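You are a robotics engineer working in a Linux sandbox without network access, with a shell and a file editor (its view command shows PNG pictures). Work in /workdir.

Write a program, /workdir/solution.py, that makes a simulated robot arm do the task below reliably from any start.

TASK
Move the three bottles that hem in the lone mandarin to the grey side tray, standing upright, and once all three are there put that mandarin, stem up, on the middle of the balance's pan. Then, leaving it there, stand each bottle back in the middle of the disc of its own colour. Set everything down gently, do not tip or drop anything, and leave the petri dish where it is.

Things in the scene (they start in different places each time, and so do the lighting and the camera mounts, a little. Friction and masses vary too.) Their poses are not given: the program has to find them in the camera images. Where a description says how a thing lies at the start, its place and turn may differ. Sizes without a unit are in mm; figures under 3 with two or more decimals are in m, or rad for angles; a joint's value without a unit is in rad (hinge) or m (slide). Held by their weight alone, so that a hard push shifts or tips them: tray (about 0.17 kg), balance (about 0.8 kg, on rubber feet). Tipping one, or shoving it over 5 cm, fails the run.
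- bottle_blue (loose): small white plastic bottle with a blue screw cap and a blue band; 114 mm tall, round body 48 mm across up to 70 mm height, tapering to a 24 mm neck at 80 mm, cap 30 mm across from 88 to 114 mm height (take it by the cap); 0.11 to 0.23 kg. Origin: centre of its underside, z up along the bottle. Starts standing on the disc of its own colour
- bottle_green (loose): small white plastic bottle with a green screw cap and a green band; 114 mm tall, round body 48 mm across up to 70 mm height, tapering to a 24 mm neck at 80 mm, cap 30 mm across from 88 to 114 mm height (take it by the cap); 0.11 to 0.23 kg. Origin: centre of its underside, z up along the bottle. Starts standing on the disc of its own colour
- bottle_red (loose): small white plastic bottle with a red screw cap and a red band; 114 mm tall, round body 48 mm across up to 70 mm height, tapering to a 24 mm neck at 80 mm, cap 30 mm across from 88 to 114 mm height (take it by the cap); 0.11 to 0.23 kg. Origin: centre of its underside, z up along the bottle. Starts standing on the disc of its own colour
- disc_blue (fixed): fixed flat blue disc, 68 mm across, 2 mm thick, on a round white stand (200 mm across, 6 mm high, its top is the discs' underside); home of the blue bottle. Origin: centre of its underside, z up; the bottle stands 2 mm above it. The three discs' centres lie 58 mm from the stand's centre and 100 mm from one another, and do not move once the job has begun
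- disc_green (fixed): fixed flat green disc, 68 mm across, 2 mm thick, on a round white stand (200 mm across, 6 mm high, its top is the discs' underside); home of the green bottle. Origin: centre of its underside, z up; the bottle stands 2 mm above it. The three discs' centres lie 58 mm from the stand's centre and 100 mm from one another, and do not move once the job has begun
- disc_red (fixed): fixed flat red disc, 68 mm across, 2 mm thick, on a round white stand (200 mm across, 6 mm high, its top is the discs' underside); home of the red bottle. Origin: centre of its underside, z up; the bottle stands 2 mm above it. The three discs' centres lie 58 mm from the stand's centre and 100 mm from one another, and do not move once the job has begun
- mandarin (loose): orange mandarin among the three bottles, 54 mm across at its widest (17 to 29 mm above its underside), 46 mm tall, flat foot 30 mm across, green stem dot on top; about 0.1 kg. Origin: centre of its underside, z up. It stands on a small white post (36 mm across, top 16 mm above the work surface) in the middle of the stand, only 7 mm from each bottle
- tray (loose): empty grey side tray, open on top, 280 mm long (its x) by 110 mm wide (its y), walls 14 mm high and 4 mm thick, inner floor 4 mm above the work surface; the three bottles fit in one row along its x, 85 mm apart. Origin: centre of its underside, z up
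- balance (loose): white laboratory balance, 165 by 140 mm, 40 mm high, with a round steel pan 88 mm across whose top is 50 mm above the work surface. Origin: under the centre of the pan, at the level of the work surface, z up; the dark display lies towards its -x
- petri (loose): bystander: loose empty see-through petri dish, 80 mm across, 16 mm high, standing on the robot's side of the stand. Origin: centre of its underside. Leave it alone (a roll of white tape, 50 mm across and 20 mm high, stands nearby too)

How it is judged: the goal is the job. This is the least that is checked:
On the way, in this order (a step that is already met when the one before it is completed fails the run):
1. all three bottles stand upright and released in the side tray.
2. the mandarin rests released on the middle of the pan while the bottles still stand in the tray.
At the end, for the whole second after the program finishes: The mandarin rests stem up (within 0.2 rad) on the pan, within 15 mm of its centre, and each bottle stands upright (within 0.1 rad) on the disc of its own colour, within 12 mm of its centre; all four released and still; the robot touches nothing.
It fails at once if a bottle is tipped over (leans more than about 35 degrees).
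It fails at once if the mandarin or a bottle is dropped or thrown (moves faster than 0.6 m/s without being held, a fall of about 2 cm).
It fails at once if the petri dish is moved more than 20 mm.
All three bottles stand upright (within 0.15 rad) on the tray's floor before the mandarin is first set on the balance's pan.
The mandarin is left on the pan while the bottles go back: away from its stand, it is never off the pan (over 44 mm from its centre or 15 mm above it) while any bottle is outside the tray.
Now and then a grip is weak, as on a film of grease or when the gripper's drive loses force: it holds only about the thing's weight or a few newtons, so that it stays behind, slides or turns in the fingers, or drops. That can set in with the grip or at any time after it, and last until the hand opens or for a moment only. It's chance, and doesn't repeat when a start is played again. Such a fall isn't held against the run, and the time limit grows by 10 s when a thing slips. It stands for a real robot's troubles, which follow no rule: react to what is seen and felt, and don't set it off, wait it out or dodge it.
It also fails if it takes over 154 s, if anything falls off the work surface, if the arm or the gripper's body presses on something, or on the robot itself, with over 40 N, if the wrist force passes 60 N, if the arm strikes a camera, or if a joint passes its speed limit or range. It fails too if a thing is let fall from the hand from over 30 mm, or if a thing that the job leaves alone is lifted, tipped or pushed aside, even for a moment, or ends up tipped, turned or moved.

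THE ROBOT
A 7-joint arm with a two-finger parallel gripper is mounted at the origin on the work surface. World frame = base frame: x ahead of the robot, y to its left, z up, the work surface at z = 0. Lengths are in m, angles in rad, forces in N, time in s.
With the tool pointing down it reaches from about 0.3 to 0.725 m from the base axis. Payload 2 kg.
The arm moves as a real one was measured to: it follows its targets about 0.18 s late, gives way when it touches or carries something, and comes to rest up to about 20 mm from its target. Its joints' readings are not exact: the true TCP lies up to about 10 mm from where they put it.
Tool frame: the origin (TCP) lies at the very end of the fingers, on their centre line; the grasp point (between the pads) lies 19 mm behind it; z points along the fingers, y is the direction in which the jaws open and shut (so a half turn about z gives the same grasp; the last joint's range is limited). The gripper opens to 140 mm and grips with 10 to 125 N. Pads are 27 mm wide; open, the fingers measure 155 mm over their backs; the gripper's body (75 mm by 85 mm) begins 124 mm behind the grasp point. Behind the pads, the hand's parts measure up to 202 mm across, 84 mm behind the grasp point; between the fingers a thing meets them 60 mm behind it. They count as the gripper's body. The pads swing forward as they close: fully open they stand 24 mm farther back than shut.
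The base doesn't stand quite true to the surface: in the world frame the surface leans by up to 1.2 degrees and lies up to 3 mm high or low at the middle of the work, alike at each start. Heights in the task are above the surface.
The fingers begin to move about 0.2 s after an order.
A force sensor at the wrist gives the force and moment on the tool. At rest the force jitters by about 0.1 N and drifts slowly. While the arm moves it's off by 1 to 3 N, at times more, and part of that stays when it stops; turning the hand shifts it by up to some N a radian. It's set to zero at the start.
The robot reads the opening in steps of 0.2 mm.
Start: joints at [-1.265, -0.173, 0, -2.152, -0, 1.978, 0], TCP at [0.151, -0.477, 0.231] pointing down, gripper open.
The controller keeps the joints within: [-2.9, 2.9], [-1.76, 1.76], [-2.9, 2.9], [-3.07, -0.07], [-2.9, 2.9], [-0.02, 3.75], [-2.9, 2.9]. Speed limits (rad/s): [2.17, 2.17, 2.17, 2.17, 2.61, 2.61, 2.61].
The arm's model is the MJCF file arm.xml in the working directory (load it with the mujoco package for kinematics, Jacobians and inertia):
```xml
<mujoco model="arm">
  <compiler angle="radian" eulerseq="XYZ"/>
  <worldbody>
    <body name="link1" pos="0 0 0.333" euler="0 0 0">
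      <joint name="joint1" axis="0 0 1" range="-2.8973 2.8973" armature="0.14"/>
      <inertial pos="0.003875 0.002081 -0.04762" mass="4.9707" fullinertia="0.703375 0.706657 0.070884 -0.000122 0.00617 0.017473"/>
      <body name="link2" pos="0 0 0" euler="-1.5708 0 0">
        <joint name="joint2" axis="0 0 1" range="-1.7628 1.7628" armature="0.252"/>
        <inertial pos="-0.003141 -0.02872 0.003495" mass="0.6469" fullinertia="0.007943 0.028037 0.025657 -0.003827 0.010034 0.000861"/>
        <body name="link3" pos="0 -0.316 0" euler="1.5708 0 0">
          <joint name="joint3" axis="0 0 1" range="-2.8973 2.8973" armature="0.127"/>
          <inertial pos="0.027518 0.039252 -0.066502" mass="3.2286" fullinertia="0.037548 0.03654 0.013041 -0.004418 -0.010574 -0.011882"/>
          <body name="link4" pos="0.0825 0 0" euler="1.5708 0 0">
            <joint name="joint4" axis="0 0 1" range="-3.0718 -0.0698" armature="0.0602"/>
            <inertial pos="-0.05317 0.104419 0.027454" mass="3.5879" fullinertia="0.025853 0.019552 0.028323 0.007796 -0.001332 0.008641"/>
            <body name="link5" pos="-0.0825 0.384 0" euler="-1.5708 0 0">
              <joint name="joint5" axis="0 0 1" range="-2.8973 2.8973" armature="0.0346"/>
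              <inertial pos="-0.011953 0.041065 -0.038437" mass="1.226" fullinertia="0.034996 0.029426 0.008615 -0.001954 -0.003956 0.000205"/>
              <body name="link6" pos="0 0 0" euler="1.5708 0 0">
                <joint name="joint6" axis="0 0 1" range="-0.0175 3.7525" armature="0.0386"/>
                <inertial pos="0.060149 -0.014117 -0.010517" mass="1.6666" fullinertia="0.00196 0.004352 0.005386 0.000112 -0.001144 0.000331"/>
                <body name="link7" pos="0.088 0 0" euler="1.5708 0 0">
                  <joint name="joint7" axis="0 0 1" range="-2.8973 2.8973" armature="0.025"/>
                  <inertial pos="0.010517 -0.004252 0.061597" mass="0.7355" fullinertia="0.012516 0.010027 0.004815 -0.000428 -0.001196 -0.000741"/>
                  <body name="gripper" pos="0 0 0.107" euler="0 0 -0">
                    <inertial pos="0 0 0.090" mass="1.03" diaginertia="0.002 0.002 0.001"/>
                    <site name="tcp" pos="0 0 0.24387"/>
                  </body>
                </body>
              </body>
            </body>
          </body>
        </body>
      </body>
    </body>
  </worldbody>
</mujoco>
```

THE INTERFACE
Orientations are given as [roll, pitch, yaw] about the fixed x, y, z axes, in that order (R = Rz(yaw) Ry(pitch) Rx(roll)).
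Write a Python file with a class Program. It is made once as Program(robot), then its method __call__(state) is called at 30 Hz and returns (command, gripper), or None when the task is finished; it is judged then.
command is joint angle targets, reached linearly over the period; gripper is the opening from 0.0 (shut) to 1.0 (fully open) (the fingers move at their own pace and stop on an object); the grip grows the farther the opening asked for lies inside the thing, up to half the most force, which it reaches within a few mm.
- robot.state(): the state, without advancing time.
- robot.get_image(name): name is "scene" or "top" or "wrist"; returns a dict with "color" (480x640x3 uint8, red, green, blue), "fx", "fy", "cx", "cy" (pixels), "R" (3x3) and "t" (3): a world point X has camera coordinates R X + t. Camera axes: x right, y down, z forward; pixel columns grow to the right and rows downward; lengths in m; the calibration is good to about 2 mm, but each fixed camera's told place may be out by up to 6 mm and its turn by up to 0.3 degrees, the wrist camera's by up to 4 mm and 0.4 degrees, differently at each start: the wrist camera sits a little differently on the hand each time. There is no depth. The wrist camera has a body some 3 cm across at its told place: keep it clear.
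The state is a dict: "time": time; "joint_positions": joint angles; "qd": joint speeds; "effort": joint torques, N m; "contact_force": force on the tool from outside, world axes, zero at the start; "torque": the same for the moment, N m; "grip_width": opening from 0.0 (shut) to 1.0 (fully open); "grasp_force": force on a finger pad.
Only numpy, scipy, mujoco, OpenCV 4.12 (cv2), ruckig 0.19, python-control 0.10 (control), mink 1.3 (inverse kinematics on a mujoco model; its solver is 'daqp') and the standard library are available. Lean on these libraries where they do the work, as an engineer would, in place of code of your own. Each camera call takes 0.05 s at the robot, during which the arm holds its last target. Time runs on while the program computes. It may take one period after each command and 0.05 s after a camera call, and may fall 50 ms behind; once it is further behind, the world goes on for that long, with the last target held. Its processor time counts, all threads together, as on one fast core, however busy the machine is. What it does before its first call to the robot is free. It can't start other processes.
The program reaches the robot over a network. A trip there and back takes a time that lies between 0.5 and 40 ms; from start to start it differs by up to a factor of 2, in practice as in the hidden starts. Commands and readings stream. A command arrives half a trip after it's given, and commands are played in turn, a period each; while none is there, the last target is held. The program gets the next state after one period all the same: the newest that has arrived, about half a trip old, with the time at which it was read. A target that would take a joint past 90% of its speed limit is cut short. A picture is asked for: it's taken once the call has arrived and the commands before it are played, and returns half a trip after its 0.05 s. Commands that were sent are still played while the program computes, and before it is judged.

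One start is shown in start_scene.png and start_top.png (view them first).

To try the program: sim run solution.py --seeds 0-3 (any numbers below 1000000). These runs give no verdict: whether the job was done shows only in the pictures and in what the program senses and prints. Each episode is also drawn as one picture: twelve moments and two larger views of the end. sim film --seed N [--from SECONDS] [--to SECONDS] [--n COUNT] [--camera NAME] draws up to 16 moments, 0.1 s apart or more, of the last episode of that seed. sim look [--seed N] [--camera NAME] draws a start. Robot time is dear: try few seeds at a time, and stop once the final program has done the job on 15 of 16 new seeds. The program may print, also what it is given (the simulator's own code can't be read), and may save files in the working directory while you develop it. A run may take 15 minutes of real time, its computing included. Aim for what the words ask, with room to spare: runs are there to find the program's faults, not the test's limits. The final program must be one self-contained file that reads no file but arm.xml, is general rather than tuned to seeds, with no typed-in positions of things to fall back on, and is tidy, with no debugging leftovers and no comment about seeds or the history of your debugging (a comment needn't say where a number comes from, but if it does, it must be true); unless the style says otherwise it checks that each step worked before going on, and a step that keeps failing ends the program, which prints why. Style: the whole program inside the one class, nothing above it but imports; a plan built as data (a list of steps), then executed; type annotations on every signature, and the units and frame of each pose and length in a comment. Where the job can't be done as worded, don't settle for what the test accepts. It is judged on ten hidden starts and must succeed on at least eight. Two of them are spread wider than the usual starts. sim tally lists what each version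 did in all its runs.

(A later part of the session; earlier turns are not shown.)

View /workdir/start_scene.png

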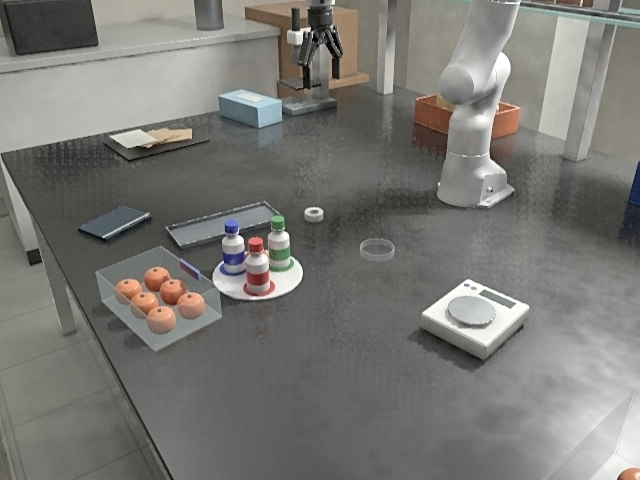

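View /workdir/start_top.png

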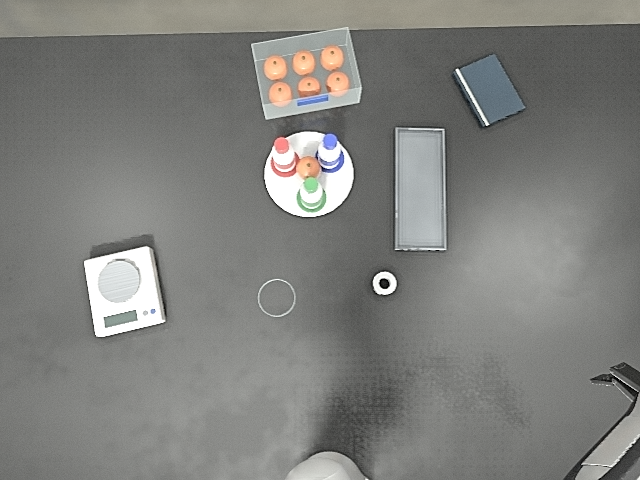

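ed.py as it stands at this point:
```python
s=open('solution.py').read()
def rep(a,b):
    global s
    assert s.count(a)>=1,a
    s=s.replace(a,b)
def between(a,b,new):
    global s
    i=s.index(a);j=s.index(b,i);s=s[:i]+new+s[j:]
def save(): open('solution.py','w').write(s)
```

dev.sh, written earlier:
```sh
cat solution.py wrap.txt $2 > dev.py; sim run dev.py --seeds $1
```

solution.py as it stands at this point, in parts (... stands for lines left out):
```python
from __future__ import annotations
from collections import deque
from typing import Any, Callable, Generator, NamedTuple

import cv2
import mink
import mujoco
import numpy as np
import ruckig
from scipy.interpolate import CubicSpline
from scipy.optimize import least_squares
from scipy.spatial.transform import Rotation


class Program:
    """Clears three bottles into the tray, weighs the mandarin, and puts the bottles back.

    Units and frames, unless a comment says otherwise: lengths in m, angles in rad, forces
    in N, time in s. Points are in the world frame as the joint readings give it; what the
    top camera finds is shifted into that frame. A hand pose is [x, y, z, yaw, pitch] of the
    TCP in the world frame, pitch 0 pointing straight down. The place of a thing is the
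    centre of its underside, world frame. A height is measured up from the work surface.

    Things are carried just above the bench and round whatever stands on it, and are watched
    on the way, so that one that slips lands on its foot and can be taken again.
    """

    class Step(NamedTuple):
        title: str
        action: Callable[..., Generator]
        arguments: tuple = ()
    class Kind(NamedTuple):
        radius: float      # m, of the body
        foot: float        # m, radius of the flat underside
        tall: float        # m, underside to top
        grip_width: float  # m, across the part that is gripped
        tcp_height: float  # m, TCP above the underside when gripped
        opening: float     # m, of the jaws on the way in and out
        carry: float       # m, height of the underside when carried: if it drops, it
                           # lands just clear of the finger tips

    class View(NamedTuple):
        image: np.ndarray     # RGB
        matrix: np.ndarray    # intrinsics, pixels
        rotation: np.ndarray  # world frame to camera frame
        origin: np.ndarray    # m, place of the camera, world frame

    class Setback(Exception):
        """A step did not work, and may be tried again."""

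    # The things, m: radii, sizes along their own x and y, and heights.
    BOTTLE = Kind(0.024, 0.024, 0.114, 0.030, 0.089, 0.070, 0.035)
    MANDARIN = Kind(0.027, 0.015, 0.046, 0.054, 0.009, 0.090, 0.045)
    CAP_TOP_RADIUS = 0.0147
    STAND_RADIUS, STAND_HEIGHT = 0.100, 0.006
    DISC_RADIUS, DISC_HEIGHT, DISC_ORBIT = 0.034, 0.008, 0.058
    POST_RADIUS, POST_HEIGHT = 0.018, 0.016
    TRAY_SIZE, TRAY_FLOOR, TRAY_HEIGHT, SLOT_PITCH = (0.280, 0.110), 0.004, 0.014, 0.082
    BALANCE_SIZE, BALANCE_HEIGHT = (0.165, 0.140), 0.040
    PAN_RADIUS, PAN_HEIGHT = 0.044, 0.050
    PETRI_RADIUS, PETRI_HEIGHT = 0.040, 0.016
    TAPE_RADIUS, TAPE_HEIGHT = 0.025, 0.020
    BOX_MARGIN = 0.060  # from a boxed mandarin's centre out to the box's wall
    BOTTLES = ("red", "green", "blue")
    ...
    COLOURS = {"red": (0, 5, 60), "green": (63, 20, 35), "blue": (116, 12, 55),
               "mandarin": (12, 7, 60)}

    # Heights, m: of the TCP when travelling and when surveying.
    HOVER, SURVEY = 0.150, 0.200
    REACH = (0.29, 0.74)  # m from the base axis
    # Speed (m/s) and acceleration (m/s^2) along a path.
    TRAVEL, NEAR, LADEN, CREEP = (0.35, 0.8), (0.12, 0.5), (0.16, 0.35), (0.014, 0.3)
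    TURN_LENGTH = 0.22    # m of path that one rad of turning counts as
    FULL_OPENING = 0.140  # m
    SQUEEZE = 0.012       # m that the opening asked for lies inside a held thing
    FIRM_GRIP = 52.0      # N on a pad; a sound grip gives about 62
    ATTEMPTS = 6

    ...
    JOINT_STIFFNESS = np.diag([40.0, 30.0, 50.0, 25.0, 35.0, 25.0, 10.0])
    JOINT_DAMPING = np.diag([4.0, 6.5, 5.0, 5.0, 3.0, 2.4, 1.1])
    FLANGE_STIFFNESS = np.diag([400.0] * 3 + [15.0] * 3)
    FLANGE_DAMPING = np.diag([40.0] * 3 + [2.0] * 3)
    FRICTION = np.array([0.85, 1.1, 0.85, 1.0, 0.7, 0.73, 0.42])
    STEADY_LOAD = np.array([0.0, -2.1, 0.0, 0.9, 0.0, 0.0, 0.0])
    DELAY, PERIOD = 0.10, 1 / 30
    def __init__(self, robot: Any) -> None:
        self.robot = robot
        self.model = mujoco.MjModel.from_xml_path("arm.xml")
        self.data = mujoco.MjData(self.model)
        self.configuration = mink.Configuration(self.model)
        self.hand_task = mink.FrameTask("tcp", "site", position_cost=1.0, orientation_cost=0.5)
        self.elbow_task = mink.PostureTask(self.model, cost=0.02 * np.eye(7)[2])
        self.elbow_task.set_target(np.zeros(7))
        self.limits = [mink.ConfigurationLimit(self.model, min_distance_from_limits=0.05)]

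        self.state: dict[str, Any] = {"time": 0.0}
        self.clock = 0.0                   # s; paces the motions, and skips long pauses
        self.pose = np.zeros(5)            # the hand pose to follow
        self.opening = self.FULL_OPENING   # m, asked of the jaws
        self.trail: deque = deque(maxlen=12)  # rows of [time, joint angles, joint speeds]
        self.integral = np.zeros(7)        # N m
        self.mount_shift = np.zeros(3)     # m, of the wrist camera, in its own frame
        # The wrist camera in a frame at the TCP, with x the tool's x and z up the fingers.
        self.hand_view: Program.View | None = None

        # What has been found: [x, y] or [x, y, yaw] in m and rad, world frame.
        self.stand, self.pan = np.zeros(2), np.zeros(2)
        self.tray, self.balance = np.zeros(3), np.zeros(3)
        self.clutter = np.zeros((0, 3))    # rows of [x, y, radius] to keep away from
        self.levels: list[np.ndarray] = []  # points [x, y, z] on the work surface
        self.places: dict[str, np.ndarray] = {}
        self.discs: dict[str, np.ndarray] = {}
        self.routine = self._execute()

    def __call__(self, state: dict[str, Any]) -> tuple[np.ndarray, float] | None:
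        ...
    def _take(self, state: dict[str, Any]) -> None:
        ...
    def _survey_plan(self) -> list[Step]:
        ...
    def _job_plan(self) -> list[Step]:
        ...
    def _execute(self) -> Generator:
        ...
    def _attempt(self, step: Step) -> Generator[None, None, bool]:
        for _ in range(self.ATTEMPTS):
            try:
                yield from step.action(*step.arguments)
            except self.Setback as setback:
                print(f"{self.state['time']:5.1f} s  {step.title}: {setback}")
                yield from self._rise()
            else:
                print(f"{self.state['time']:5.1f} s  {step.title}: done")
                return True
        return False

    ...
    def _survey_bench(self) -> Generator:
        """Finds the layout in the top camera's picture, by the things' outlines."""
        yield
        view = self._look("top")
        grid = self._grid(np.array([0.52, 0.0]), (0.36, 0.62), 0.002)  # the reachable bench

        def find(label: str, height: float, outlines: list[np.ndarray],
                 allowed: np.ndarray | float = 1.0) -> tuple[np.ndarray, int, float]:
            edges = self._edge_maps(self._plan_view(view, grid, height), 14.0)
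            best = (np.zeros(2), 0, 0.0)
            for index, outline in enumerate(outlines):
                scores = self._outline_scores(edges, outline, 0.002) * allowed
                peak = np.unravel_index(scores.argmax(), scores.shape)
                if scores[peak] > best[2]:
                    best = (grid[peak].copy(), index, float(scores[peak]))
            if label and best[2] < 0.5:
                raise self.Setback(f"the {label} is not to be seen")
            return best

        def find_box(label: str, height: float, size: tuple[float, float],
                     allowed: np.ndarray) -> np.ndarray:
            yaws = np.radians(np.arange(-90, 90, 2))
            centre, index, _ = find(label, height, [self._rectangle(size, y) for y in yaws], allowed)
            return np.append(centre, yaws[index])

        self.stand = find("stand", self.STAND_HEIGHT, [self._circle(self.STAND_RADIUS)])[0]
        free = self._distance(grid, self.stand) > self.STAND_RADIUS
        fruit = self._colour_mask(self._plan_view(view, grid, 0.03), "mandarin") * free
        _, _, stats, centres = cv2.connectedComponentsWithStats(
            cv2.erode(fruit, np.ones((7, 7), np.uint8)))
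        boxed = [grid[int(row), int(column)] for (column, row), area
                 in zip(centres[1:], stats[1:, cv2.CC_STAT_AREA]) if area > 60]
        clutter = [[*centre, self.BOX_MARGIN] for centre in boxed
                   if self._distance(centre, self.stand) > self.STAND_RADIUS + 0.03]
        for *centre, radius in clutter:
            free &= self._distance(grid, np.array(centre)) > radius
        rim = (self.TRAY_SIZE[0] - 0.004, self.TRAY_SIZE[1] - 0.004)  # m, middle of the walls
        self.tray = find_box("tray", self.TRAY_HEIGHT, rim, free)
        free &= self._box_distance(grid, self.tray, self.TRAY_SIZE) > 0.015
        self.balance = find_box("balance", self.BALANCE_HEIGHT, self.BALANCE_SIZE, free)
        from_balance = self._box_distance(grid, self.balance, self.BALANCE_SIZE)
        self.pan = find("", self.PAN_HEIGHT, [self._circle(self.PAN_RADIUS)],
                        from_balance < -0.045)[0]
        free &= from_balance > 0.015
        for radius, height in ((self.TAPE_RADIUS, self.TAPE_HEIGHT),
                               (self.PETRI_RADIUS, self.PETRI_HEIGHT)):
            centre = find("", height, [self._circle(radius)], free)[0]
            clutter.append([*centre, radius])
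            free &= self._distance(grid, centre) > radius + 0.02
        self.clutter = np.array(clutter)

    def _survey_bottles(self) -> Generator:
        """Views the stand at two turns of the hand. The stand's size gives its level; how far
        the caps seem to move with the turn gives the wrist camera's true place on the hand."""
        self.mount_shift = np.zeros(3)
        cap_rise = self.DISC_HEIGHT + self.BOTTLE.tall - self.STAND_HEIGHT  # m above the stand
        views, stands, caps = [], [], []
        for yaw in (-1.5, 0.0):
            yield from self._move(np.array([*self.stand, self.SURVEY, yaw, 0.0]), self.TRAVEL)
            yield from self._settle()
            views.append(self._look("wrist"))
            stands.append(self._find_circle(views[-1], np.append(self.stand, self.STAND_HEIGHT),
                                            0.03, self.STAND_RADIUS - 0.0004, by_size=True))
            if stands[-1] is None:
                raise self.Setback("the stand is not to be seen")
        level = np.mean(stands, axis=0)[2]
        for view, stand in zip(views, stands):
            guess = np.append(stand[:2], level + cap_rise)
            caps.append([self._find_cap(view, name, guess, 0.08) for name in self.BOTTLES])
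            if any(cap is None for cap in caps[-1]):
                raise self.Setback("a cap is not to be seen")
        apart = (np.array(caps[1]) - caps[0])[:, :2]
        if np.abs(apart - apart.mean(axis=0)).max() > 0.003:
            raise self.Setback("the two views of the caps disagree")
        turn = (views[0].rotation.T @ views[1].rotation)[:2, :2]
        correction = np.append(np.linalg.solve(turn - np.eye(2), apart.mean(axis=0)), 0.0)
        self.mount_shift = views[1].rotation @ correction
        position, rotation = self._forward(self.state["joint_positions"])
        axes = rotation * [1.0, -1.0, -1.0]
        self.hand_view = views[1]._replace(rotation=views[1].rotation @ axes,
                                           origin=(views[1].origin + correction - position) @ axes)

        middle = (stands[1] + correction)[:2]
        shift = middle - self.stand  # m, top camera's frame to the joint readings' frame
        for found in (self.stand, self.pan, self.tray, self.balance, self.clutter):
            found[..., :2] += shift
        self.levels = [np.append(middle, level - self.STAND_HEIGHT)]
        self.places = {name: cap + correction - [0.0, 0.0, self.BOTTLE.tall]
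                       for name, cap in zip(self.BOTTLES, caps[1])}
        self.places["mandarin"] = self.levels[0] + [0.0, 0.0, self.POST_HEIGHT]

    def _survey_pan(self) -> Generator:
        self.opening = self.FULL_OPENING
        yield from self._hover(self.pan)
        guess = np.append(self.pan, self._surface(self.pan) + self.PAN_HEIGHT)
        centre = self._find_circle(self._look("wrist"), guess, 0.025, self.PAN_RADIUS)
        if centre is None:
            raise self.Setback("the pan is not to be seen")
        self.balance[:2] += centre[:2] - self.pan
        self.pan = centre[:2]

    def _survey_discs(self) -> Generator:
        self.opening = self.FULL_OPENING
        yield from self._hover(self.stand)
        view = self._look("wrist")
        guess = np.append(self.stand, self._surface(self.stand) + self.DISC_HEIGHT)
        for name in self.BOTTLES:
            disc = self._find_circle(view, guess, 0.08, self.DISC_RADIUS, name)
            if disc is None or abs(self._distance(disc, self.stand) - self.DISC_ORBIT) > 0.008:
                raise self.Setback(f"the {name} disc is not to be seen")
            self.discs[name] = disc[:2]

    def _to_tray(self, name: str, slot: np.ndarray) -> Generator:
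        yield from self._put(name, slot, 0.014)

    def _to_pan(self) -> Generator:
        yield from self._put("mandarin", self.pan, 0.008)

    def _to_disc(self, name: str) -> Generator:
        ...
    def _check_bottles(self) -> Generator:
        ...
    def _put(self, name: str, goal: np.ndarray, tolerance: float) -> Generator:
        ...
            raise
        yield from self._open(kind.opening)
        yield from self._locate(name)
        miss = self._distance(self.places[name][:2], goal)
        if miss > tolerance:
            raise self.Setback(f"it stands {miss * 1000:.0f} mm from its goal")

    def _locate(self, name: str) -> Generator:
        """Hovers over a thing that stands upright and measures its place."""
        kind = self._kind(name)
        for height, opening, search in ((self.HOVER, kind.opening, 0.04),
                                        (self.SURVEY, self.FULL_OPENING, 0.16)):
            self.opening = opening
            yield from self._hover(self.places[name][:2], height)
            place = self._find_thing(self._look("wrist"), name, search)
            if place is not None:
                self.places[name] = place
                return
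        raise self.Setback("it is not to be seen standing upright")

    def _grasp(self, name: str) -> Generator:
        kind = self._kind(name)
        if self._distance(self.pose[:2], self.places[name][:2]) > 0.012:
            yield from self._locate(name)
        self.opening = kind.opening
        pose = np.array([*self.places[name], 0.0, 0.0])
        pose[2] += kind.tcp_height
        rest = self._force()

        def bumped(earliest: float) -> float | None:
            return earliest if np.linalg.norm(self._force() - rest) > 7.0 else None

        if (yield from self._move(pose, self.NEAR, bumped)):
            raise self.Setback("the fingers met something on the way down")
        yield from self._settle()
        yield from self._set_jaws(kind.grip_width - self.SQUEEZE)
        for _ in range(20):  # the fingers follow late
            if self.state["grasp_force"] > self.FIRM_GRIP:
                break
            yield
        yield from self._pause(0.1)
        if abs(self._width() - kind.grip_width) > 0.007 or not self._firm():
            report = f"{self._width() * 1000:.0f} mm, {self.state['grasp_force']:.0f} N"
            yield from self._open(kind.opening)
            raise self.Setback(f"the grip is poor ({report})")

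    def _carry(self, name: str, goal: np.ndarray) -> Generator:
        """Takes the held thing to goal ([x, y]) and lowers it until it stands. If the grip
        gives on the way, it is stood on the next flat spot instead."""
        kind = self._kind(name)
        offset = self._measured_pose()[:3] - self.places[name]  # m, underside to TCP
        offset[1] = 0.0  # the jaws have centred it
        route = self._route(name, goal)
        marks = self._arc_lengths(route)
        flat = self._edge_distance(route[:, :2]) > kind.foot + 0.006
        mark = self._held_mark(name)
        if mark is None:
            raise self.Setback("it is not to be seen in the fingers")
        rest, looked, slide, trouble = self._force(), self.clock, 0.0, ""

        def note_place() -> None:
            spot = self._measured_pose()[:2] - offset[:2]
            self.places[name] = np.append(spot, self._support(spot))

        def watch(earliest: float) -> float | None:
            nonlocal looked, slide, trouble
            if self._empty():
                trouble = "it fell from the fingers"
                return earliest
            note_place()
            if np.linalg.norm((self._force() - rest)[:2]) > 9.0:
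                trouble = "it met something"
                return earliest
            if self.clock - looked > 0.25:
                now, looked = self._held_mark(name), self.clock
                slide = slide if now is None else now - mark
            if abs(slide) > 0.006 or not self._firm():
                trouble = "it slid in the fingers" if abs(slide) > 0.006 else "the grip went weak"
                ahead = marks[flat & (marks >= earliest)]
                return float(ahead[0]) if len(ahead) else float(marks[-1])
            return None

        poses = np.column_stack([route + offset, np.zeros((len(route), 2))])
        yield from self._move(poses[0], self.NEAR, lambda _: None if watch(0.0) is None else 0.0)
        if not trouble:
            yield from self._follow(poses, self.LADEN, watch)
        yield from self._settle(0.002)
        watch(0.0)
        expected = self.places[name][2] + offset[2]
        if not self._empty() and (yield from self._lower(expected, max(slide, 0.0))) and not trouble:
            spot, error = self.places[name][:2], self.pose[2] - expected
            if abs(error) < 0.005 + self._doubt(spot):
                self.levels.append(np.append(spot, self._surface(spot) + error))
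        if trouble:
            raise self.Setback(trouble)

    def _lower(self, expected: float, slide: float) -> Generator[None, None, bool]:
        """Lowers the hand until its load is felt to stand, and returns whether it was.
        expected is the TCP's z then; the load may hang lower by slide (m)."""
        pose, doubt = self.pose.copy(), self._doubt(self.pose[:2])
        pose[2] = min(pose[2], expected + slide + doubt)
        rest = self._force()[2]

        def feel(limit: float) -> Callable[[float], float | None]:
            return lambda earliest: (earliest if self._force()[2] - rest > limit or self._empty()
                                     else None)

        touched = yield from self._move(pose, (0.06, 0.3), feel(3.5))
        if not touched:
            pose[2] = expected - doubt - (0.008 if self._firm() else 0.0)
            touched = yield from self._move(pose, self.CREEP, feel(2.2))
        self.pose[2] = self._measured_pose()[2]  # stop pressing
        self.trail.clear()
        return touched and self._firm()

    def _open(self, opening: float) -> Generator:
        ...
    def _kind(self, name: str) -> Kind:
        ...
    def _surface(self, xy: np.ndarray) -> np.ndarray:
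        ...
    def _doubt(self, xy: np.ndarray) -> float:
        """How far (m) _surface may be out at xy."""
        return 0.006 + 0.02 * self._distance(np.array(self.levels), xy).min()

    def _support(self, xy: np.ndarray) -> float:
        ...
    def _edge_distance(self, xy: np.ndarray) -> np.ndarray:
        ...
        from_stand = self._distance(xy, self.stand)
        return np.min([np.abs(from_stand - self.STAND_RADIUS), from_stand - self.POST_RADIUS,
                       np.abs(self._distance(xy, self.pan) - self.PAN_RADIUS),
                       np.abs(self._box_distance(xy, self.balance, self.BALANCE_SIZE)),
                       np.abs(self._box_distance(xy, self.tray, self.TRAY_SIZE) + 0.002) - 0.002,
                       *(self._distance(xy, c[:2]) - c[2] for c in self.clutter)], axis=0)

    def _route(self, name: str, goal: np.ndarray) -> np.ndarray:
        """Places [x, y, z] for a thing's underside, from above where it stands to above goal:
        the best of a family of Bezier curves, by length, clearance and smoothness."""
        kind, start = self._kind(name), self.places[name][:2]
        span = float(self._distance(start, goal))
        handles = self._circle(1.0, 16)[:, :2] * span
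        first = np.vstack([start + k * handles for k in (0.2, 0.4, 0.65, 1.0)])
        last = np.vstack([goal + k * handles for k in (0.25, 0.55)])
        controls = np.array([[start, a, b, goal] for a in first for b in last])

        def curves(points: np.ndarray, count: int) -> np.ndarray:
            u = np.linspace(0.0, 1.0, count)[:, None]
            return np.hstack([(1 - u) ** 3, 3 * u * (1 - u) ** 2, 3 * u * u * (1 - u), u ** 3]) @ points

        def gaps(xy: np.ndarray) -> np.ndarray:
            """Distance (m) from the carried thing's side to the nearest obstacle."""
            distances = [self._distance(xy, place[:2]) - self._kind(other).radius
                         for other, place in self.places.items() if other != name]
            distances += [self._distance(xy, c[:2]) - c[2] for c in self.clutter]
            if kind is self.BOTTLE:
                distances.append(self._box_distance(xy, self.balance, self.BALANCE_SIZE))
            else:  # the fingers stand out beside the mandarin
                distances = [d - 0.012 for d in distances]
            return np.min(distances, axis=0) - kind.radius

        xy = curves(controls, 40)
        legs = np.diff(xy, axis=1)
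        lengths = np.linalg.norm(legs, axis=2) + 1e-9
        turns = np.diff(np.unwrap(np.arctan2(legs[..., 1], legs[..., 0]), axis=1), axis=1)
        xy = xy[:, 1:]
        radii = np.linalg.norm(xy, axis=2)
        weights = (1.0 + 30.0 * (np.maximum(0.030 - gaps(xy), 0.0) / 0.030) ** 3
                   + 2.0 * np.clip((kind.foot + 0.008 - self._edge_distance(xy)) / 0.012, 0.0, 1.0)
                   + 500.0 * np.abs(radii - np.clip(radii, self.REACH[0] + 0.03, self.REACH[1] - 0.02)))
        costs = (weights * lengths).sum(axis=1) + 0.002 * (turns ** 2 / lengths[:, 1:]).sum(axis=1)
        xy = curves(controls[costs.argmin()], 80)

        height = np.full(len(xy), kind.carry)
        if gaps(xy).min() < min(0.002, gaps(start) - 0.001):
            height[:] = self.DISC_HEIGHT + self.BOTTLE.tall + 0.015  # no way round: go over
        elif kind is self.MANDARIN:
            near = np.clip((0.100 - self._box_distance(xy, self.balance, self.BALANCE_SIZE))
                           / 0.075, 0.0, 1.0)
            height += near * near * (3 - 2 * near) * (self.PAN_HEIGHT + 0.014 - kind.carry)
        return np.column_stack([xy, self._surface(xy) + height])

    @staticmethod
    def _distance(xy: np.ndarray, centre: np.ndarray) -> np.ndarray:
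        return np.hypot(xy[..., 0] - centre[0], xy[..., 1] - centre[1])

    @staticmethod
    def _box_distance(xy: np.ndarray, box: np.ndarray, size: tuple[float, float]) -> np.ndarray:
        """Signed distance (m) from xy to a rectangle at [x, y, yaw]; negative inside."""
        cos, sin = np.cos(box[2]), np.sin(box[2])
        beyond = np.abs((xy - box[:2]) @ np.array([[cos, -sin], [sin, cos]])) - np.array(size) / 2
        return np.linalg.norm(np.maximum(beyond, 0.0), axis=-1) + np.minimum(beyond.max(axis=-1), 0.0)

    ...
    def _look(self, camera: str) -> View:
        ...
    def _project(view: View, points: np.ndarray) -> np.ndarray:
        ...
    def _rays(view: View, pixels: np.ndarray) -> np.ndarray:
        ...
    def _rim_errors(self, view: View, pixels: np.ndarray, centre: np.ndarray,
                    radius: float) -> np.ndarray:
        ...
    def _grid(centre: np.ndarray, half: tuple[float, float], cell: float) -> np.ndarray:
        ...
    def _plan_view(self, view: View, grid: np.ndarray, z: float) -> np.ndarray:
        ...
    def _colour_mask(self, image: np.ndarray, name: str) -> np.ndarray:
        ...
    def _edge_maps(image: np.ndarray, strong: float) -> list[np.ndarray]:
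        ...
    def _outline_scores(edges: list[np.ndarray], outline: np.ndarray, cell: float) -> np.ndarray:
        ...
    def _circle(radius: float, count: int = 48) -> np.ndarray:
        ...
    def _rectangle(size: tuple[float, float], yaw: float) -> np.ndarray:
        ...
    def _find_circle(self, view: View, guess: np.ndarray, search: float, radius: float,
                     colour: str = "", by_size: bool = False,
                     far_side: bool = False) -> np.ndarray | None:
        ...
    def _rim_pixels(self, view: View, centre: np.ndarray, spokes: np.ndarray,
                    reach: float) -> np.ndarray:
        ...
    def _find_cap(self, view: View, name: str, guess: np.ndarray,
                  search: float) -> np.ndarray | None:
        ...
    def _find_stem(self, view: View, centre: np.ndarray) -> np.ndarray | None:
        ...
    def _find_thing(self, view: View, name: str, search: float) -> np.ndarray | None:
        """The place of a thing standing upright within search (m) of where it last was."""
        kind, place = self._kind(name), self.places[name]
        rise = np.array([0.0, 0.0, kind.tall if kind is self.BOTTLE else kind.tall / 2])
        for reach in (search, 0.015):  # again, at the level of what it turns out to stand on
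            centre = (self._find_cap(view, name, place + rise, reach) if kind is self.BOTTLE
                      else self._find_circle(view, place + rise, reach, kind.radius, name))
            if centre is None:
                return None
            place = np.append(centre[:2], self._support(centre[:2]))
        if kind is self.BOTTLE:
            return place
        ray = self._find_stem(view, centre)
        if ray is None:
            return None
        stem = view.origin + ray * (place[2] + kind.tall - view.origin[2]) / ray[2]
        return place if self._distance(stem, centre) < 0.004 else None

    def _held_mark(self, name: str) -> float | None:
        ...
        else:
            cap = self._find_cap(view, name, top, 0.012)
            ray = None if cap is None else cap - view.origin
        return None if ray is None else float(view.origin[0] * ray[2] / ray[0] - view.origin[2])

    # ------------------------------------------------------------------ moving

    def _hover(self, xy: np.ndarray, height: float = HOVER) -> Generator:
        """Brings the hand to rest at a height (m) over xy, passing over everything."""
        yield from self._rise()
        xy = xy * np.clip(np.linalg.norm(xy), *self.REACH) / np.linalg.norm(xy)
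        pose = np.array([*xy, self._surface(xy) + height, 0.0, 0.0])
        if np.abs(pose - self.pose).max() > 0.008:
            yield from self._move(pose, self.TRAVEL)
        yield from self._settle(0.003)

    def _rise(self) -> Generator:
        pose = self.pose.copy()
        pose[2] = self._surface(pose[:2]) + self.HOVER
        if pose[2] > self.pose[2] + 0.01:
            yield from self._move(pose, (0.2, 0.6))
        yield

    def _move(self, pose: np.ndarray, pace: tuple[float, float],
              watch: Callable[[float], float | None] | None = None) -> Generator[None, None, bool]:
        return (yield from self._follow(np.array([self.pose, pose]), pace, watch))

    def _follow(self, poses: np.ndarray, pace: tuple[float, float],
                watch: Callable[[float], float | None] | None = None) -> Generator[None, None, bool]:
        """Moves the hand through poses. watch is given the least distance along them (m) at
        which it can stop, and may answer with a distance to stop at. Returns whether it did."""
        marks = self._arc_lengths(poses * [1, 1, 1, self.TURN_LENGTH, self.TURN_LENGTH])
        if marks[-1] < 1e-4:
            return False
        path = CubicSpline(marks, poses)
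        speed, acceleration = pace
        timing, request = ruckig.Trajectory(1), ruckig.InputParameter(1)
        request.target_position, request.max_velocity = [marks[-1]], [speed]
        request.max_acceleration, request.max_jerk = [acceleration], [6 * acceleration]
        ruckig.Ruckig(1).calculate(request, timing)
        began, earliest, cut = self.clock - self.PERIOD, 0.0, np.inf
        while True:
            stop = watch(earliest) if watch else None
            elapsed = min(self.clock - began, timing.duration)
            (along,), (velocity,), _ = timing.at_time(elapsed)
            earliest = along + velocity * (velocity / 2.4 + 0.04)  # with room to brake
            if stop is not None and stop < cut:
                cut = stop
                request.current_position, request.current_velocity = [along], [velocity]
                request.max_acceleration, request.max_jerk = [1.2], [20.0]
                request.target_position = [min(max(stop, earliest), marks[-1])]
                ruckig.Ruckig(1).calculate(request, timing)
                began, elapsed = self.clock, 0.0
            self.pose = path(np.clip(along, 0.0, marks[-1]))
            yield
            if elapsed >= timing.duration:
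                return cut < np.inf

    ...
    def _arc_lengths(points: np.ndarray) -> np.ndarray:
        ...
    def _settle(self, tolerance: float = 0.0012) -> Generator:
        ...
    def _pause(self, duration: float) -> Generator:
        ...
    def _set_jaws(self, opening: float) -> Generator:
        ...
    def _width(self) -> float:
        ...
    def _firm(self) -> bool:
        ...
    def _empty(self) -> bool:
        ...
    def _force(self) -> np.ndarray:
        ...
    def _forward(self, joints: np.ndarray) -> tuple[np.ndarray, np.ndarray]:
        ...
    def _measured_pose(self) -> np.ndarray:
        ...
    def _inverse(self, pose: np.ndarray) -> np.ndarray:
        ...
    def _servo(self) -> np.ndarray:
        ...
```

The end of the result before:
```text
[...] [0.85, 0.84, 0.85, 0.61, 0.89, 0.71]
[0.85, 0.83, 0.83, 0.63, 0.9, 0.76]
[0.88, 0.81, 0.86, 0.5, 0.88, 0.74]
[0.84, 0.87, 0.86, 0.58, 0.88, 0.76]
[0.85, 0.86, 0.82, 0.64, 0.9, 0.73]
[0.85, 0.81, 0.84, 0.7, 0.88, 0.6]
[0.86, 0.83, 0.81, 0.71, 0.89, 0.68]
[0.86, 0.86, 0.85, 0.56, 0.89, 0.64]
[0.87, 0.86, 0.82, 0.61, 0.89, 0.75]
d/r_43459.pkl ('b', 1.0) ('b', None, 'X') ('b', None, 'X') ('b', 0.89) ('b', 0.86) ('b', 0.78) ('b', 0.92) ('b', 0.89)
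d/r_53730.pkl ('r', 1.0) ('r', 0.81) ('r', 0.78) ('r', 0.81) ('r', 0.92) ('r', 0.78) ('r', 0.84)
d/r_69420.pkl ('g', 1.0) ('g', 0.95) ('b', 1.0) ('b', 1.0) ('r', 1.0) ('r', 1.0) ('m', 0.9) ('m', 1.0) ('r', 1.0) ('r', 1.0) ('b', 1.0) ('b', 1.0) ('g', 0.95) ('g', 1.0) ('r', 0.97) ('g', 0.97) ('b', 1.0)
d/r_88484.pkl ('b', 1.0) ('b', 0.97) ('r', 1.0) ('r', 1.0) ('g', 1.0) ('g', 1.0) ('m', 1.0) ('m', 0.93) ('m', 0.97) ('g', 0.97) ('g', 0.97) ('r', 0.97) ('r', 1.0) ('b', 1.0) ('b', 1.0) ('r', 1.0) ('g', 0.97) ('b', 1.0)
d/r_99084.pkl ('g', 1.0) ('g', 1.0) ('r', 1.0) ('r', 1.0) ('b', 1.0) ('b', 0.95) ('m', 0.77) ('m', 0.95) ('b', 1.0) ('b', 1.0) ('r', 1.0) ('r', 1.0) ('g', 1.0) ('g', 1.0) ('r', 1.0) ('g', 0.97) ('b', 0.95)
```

```bash
cd /workdir; cat > st2.py <<'E'
import pickle,glob,cv2,numpy as np
from solution import Program
for f in sorted(glob.glob('d/r_*')):
    try: log,ims,ev,S=pickle.load(open(f,'rb'))
    except Exception: continue
    if not S: continue
    p=Program(None);p.__dict__.update(S);o=[]
    for t,n,v in ims:
        v=Program.View(cv2.imdecode(v[0],1),*v[1:])
        for e in ev:
            if e[1]=='find' and e[0]==t and e[3] is not None and e[2]!='mandarin':
                c=e[3]+[0,0,.114];sp=p._circle(.0147,60)*[1,1,0];er=p._rim_errors(v,p._rim_pixels(v,c,sp,4),c,.0147)
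                m=p._colour_mask(v.image,e[2]);fill=lambda r,z:np.mean([m[int(b+.5),int(a+.5)] for a,b in p._project(v,c+sp*r-[0,0,z])])
                o.append('%s %.2f/%.2f/%.2f'%(e[2][0],(abs(er)<.0008).mean(),fill(.85,0),fill(1.25,0)))
    print(f,*o,sep=' | ')
E
python st2.py
```

```text
d/r_43459.pkl | b 0.92/1.00/0.00 | b 0.37/0.82/0.25 | b 0.30/0.82/0.23 | b 0.43/0.78/0.23 | b 0.32/0.82/0.25 | b 0.42/0.80/0.25 | b 0.35/0.78/0.23
d/r_53730.pkl | r 0.82/1.00/0.03 | r 0.37/0.80/0.28 | r 0.43/0.78/0.27 | r 0.42/0.78/0.27 | r 0.32/0.82/0.27 | r 0.30/0.82/0.28 | r 0.38/0.82/0.27
d/r_69420.pkl | g 0.93/1.00/0.00 | g 0.78/1.00/0.00 | b 0.93/1.00/0.00 | b 0.93/1.00/0.00 | r 0.93/1.00/0.00 | r 0.87/1.00/0.02 | r 0.85/1.00/0.00 | r 0.97/1.00/0.02 | b 0.75/1.00/0.00 | b 0.90/1.00/0.00 | g 0.78/1.00/0.00 | g 0.88/1.00/0.02 | r 0.88/1.00/0.00 | g 0.88/1.00/0.17 | b 0.83/1.00/0.00
d/r_88484.pkl | b 0.92/1.00/0.00 | b 0.63/1.00/0.00 | r 0.70/1.00/0.05 | r 0.63/1.00/0.05 | g 0.90/1.00/0.00 | g 0.62/1.00/0.00 | g 0.67/1.00/0.00 | g 0.82/1.00/0.00 | r 0.68/1.00/0.02 | r 0.77/1.00/0.07 | b 0.62/1.00/0.00 | b 0.87/1.00/0.00 | r 0.88/1.00/0.00 | g 0.85/1.00/0.10 | b 0.68/1.00/0.07
d/r_99084.pkl | g 0.98/1.00/0.00 | g 0.77/1.00/0.00 | r 0.97/1.00/0.00 | r 0.87/1.00/0.00 | b 0.90/1.00/0.00 | b 0.82/1.00/0.02 | b 0.80/1.00/0.00 | b 0.83/1.00/0.00 | r 0.90/1.00/0.02 | r 0.93/1.00/0.00 | g 0.85/1.00/0.00 | g 0.92/1.00/0.00 | r 0.83/1.00/0.00 | g 0.73/1.00/0.13 | b 0.90/1.00/0.00
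```

```bash
cd /workdir; python - <<'E'
from ed import *
rep("from scipy.optimize","from scipy.ndimage import maximum_filter1d, uniform_filter1d\nfrom scipy.optimize")
between("        carry: float ","\n    class View","")
rep("0.089, 0.070, 0.035)","0.084, 0.070)");rep("0.009, 0.090, 0.045)","0.008, 0.090)")
rep("(0.16, 0.35)","(0.125, 0.35)")
rep("""so that one that slips lands on its foot and can be taken again.""","""so that one that slips comes to stand while it is still between the pads.""")
rep('''        self.levels: list''','''        self.lowest = 0.0                  # m, least height at which things are carried
        self.levels: list''')
rep('''        self.routine = self._execute()''','''        self.attempt = 0                   # failed attempts at the present step
        self.routine = self._execute()''')
rep("for _ in range(self.ATTEMPTS):","for self.attempt in range(self.ATTEMPTS):")
rep('''        for radius, height in ((self.TAPE''','''        self.lowest = 0.012
        for radius, height in ((self.TAPE''')
rep('''            centre = find("", height, [self._circle(radius)], free)[0]
''','''            centre, _, score = find("", height, [self._circle(radius)], free)
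            if score < 0.55:  # it may be anywhere
                self.lowest = max(self.lowest, height + 0.008)
''')
rep('''        for yaw in (-1.5, 0.0):
''','''        for yaw in self._view_yaw() + np.array([-1.2, 0.2]):
''')
rep("yield from self._hover(self.pan)","yield from self._hover(self.pan, self.HOVER, self._view_yaw())")
rep("yield from self._hover(self.stand)","yield from self._hover(self.stand, self.HOVER, self._view_yaw())")
rep('''    def _to_tray''','''    def _view_yaw(self) -> float:
        """Each new attempt looks from another side, in case glare was the trouble."""
        return (0.0, 1.0, -0.7)[self.attempt % 3]

    def _to_tray''')
between('    def _locate','        pose = np.array([*self.places[name], 0.0, 0.0])','''    def _locate(self, name: str) -> Generator:
        """Measures the place of a thing that stands upright, from farther off if need be."""
        for height, yaw, opening, search in (
                (self.HOVER, 0.0, self._kind(name).opening, 0.04),
                (self.SURVEY, (1.2, -1.2)[self.attempt % 2], self.FULL_OPENING, 0.16)):
            self.opening = opening
            yield from self._hover(self.places[name][:2], height, yaw)
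            place = self._find_thing(self._look("wrist"), name, search)
            if place is not None:
                self.places[name] = place
                return
        raise self.Setback("it is not to be seen standing upright")

    def _grasp(self, name: str) -> Generator:
        kind = self._kind(name)
        self.opening = kind.opening
        if self._distance(self.pose, self.places[name]) > 0.010 or abs(self.pose[3]) > 0.01:
            yield from self._hover(self.places[name][:2])
            place = self._find_thing(self._look("wrist"), name, 0.02)
            self.places[name] = self.places[name] if place is None else place
''')
rep("if abs(self._width() - kind.grip_width) > 0.007 or","if not -0.008 < self._width() - kind.grip_width < 0.002 or")
between('    def _carry','    def _lower','''    def _carry(self, name: str, goal: np.ndarray) -> Generator:
        """Takes the held thing to goal ([x, y]) and lowers it until it stands. If the grip
        gives on the way, the hand stops at once and stands it on the nearest flat spot."""
        offset = self._measured_pose()[:3] - self.places[name]  # m, underside to TCP
        offset[1] = 0.0  # the jaws have centred it
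        route = self._route(name, goal)
        poses = np.column_stack([route + offset, np.zeros((len(route), 2))])
        mark, looked, unseen = self._held_mark(name), self.clock, 0
        rest, slide, trouble = self._force(), 0.0, ""  # N; m down the fingers

        def troubled() -> bool:
            nonlocal looked, unseen, slide, trouble
            if trouble:
                return True
            self.places[name][:2] = self._measured_pose()[:2] - offset[:2]
            if mark is not None and self._firm() and self.clock - looked > 0.09:
                now, looked = self._held_mark(name), self.clock
                slide, unseen = (slide, unseen + 1) if now is None else (now - mark, 0)
            if not self._firm():
                trouble = "the grip went weak"
            elif abs(slide) > 0.004 or unseen > 1:
                trouble = "it slid in the fingers"
            elif np.linalg.norm((self._force() - rest)[:2]) > 7.0:
                trouble = "it met something"
            return bool(trouble)

        if not (yield from self._move(poses[0], self.NEAR, troubled)):
            yield from self._follow(poses, self.LADEN, troubled)
        yield from self._settle(0.002)
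        if troubled() and not self._empty():
            here = int(self._distance(poses, self.pose).argmin())
            spots = np.flatnonzero(self._flat(name, route[:, :2]))
            spot = spots[self._distance(route[spots], self.places[name]).argmin()]
            step = 1 if spot > here else -1
            way = [self.pose, *poses[np.arange(here + step, spot + step, step)]]
            yield from self._follow(np.array(way), (0.05, 0.3), self._empty)
            yield from self._settle(0.002)
            slide = 0.03  # for all that is known
        if self._empty():
            trouble = "it fell from the fingers"
        else:
            self.places[name][:2] = self.pose[:2] - offset[:2]
        xy = self.places[name][:2]
        self.places[name][2] = self._support(xy)
        expected = self.places[name][2] + offset[2]
        if not self._empty() and (yield from self._lower(expected, max(slide, 0.0))) and not trouble:
            if abs(self.pose[2] - expected) < self._doubt(xy):
                self.levels.append(np.append(xy, self._surface(xy) + self.pose[2] - expected))
        if trouble:
            raise self.Setback(trouble)

''')
between('        def feel(','        touched = yield from self._move(pose, (0.06','''        def feel(limit: float) -> Callable[[], bool]:
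            return lambda: self._force()[2] - rest > limit or self._empty()

''')
between('        def bumped','            raise self.Setback("the fingers met','''        if (yield from self._move(pose, self.NEAR,
                                  lambda: np.linalg.norm(self._force() - rest) > 7.0)):
''')
rep("        rest = self._force()\n\n        if (yield","        rest = self._force()\n        if (yield")
between('    def _move(','        marks = self._arc_lengths(poses','''    def _move(self, pose: np.ndarray, pace: tuple[float, float],
              halt: Callable[[], bool] | None = None) -> Generator[None, None, bool]:
        return (yield from self._follow(np.array([self.pose, pose]), pace, halt))

    def _follow(self, poses: np.ndarray, pace: tuple[float, float],
                halt: Callable[[], bool] | None = None) -> Generator[None, None, bool]:
        """Moves the hand through poses, braking as soon as halt says so. Returns whether it did."""
''')
between('        began, earliest, cut =','    @staticmethod\n    def _arc_lengths','''        began, halted = self.clock - self.PERIOD, False
        while True:
            brake = not halted and halt is not None and halt()
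            elapsed = min(self.clock - began, timing.duration)
            (along,), (velocity,), _ = timing.at_time(elapsed)
            if brake:
                request.control_interface = ruckig.ControlInterface.Velocity
                request.current_position, request.current_velocity = [along], [velocity]
                request.max_acceleration, request.max_jerk = [1.5], [30.0]
                ruckig.Ruckig(1).calculate(request, timing)
                began, elapsed, halted = self.clock, 0.0, True
            self.pose = path(np.clip(along, 0.0, marks[-1]))
            yield
            if elapsed >= timing.duration:
                return halted

''')
rep("def _hover(self, xy: np.ndarray, height: float = HOVER)","def _hover(self, xy: np.ndarray, height: float = HOVER, yaw: float = 0.0)")
rep("self._surface(xy) + height, 0.0, 0.0])","self._surface(xy) + height, yaw, 0.0])")
between('    def _route','    @staticmethod\n    def _distance','''    def _gaps(self, name: str, xy: np.ndarray) -> np.ndarray:
        """Distance (m) from the side of a thing held at xy to the nearest obstacle."""
        kind = self._kind(name)
        distances = [self._distance(xy, place) - self._kind(other).radius
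                     for other, place in self.places.items() if other != name]
        distances += [self._distance(xy, c) - c[2] for c in self.clutter]
        if kind is self.MANDARIN:  # the fingers stand out beside it
            return np.min(distances, axis=0) - kind.radius - 0.012
        distances.append(self._box_distance(xy, self.balance, self.BALANCE_SIZE))
        return np.min(distances, axis=0) - kind.radius

    def _flat(self, name: str, route: np.ndarray) -> np.ndarray:
        """Which points [x, y] of a route a thing can be stood on and taken from again."""
        flat = ((self._edge_distance(route) > self._kind(name).foot + 0.005)
                & (self._gaps(name, route) > 0.010)
                & (self._box_distance(route, self.balance, self.BALANCE_SIZE) > 0.055))
        flat[[0, -1]] = True
        return flat

    def _route(self, name: str, goal: np.ndarray) -> np.ndarray:
        """Places [x, y, z] for a thing's underside, from above where it stands to above goal:
        the best of a family of Bezier curves, by length, clearance and smoothness."""
        kind, start = self._kind(name), self.places[name][:2]
        handles = self._circle(float(self._distance(start, goal)), 16)[:, :2]
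        first = np.vstack([start + k * handles for k in (0.2, 0.4, 0.65, 1.0)])
        last = np.vstack([goal + k * handles for k in (0.25, 0.55)])
        controls = np.array([[start, a, b, goal] for a in first for b in last])

        def bezier(points: np.ndarray, u: np.ndarray) -> np.ndarray:
            return np.column_stack([(1 - u) ** 3, 3 * u * (1 - u) ** 2,
                                    3 * u * u * (1 - u), u ** 3]) @ points

        u = np.linspace(0.0, 1.0, 40)
        xy = bezier(controls, u)
        legs = np.diff(xy, axis=1)
        lengths = np.linalg.norm(legs, axis=2) + 1e-9
        turns = np.diff(np.unwrap(np.arctan2(legs[..., 1], legs[..., 0]), axis=1), axis=1)
        xy = xy[:, 1:]
        radii = np.linalg.norm(xy, axis=2)
        weights = (1.0 + 30.0 * (np.maximum(0.030 - self._gaps(name, xy), 0.0) / 0.030) ** 3
                   + 2.0 * np.clip((kind.foot + 0.008 - self._edge_distance(xy)) / 0.012, 0.0, 1.0)
                   + 500.0 * np.abs(radii - np.clip(radii, self.REACH[0] + 0.03, self.REACH[1] - 0.02)))
        costs = (weights * lengths).sum(axis=1) + 0.002 * (turns ** 2 / lengths[:, 1:]).sum(axis=1)
        marks = np.append(0.0, np.cumsum(lengths[costs.argmin()]))
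        even = np.linspace(0.0, marks[-1], 4 + int(marks[-1] / 0.0025))  # m along the curve
        xy = bezier(controls[costs.argmin()], CubicSpline(marks, u)(even))
        return np.column_stack([xy, self._surface(xy) + self._carry_heights(name, xy)])

    def _carry_heights(self, name: str, route: np.ndarray) -> np.ndarray:
        """Heights (m) at which a thing just clears what lies under a route of points [x, y],
        2.5 mm apart."""
        kind = self._kind(name)
        if self._gaps(name, route).min() < min(0.002, self._gaps(name, route[0]) - 0.001):
            return np.full(len(route), self.DISC_HEIGHT + self.BOTTLE.tall + 0.015)  # no way round
        from_stand, margin = self._distance(route, self.stand), kind.radius + 0.012
        from_clutter = np.min([self._distance(route, c) - c[2] for c in self.clutter], axis=0)
        ground = np.max([
            self.DISC_HEIGHT * (from_stand < self.STAND_RADIUS + margin),
            self.POST_HEIGHT * (from_stand < self.POST_RADIUS + kind.foot + 0.006),
            self.TRAY_HEIGHT * (self._box_distance(route, self.tray, self.TRAY_SIZE) < margin),
            self.TAPE_HEIGHT * (from_clutter < margin + 0.006),
            self.PAN_HEIGHT * (self._box_distance(route, self.balance, self.BALANCE_SIZE) < margin),
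        ], axis=0)
        heights = np.maximum(ground + [self._doubt(xy) for xy in route], self.lowest)
        heights = maximum_filter1d(heights, 21, mode="nearest")
        return uniform_filter1d(uniform_filter1d(heights, 13, mode="nearest"), 9, mode="nearest")

''')
rep("return 0.006 + 0.02 * self._distance","return 0.0055 + 0.018 * self._distance")
rep('''        if kind is self.BOTTLE:
            return place
''','''        if kind is self.BOTTLE:  # the band of a fallen bottle can pass for a cap, but is not round
            ring = centre + self._circle(0.85 * self.CAP_TOP_RADIUS) * [1.0, 1.0, 0.0]
            colours = cv2.remap(view.image, self._project(view, ring[None]).astype(np.float32),
                                None, cv2.INTER_NEAREST)
            return place if self._colour_mask(colours, name).mean() > 0.9 else None
''')
save()
E
sed -i 's/uniform(.9,1.9 if n==.mandarin. else 3.2)/uniform(.6,2.4 if n=="mandarin" else 2.8)/' inj.txt; sh dev.sh 5-6 inj.txt
```

```text
seed 5: ran (101.05 s, 1.02 s of it while the program computed)
  peaks (forces smoothed over 0.04 s; joint_speed as a share of its limit): {'wrist_N': 24.18, 'joint_speed': 0.63}
  printed:
      0.1 s  find the things on the bench: done
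      5.4 s  find the bottles: done
     13.3 s  stand the red bottle in the tray: the grip went weak
     22.6 s  stand the red bottle in the tray: done
      inject 27.2
     32.5 s  stand the green bottle in the tray: the grip went weak
     41.3 s  stand the green bottle in the tray: done
     49.9 s  stand the blue bottle in the tray: the grip went weak
     59.9 s  stand the blue bottle in the tray: done
     62.7 s  measure the pan: done
      inject 69.2
     72.9 s  put the mandarin on the pan: the grip went weak
      inject 78.3
     82.3 s  put the mandarin on the pan: the grip went weak
     88.8 s  put the mandarin on the pan: it fell from the fingers
     92.7 s  put the mandarin on the pan: the fingers met something on the way down
     95.5 s  put the mandarin on the pan: the fingers met something on the way down
     98.4 s  put the mandarin on the pan: the fingers met something on the way down
    Stopped: could not put the mandarin on the pan in 6 attempts.
    tag 53730 mount [-0.9  1.5  0.4] levels [[566.0, 60.0, -0.0], [632.0, 323.0, 0.0], [469.0, 306.0, 1.0], [550.0, 314.0, 2.0]]
seed 6: ran (128.7 s, 1.26 s of it while the program computed)
  peaks (forces smoothed over 0.04 s; joint_speed as a share of its limit): {'wrist_N': 18.91, 'joint_speed': 0.63}
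  printed:
      0.1 s  find the things on the bench: done
      5.3 s  find the bottles: done
      inject 8.8
     10.1 s  stand the blue bottle in the tray: the grip went weak
     17.9 s  stand the blue bottle in the tray: the grip went weak
     27.6 s  stand the blue bottle in the tray: done
     37.9 s  stand the green bottle in the tray: the grip went weak
     48.9 s  stand the green bottle in the tray: done
      inject 54.4
     59.0 s  stand the red bottle in the tray: the grip went weak
     69.1 s  stand the red bottle in the tray: done
     71.9 s  measure the pan: done
     80.0 s  put the mandarin on the pan: it fell from the fingers
      inject 87.4
     88.9 s  put the mandarin on the pan: the grip went weak
     90.1 s  put the mandarin on the pan: done
     91.8 s  measure the discs: done
    104.0 s  stand the red bottle on its disc: done
    115.0 s  stand the green bottle on its disc: done
    126.0 s  stand the blue bottle on its disc: done
    127.0 s  check the bottles: done
    Finished.
    tag 43459 mount [-0.6 -1.6 -0.4] levels [[643.0, 15.0, 4.0], [425.0, -303.0, 6.0], [505.0, -286.0, 3.0], [345.0, -320.0, 7.0], [586.0, 25.0, 5.0], [679.0, 61.0, 3.0], [664.0, -38.0, 3.0]]
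seed 5 drawn, picture: /workdir/pics/film_32_5.png
seed 6 drawn, picture: /workdir/pics/film_32_6.png
2 run
```

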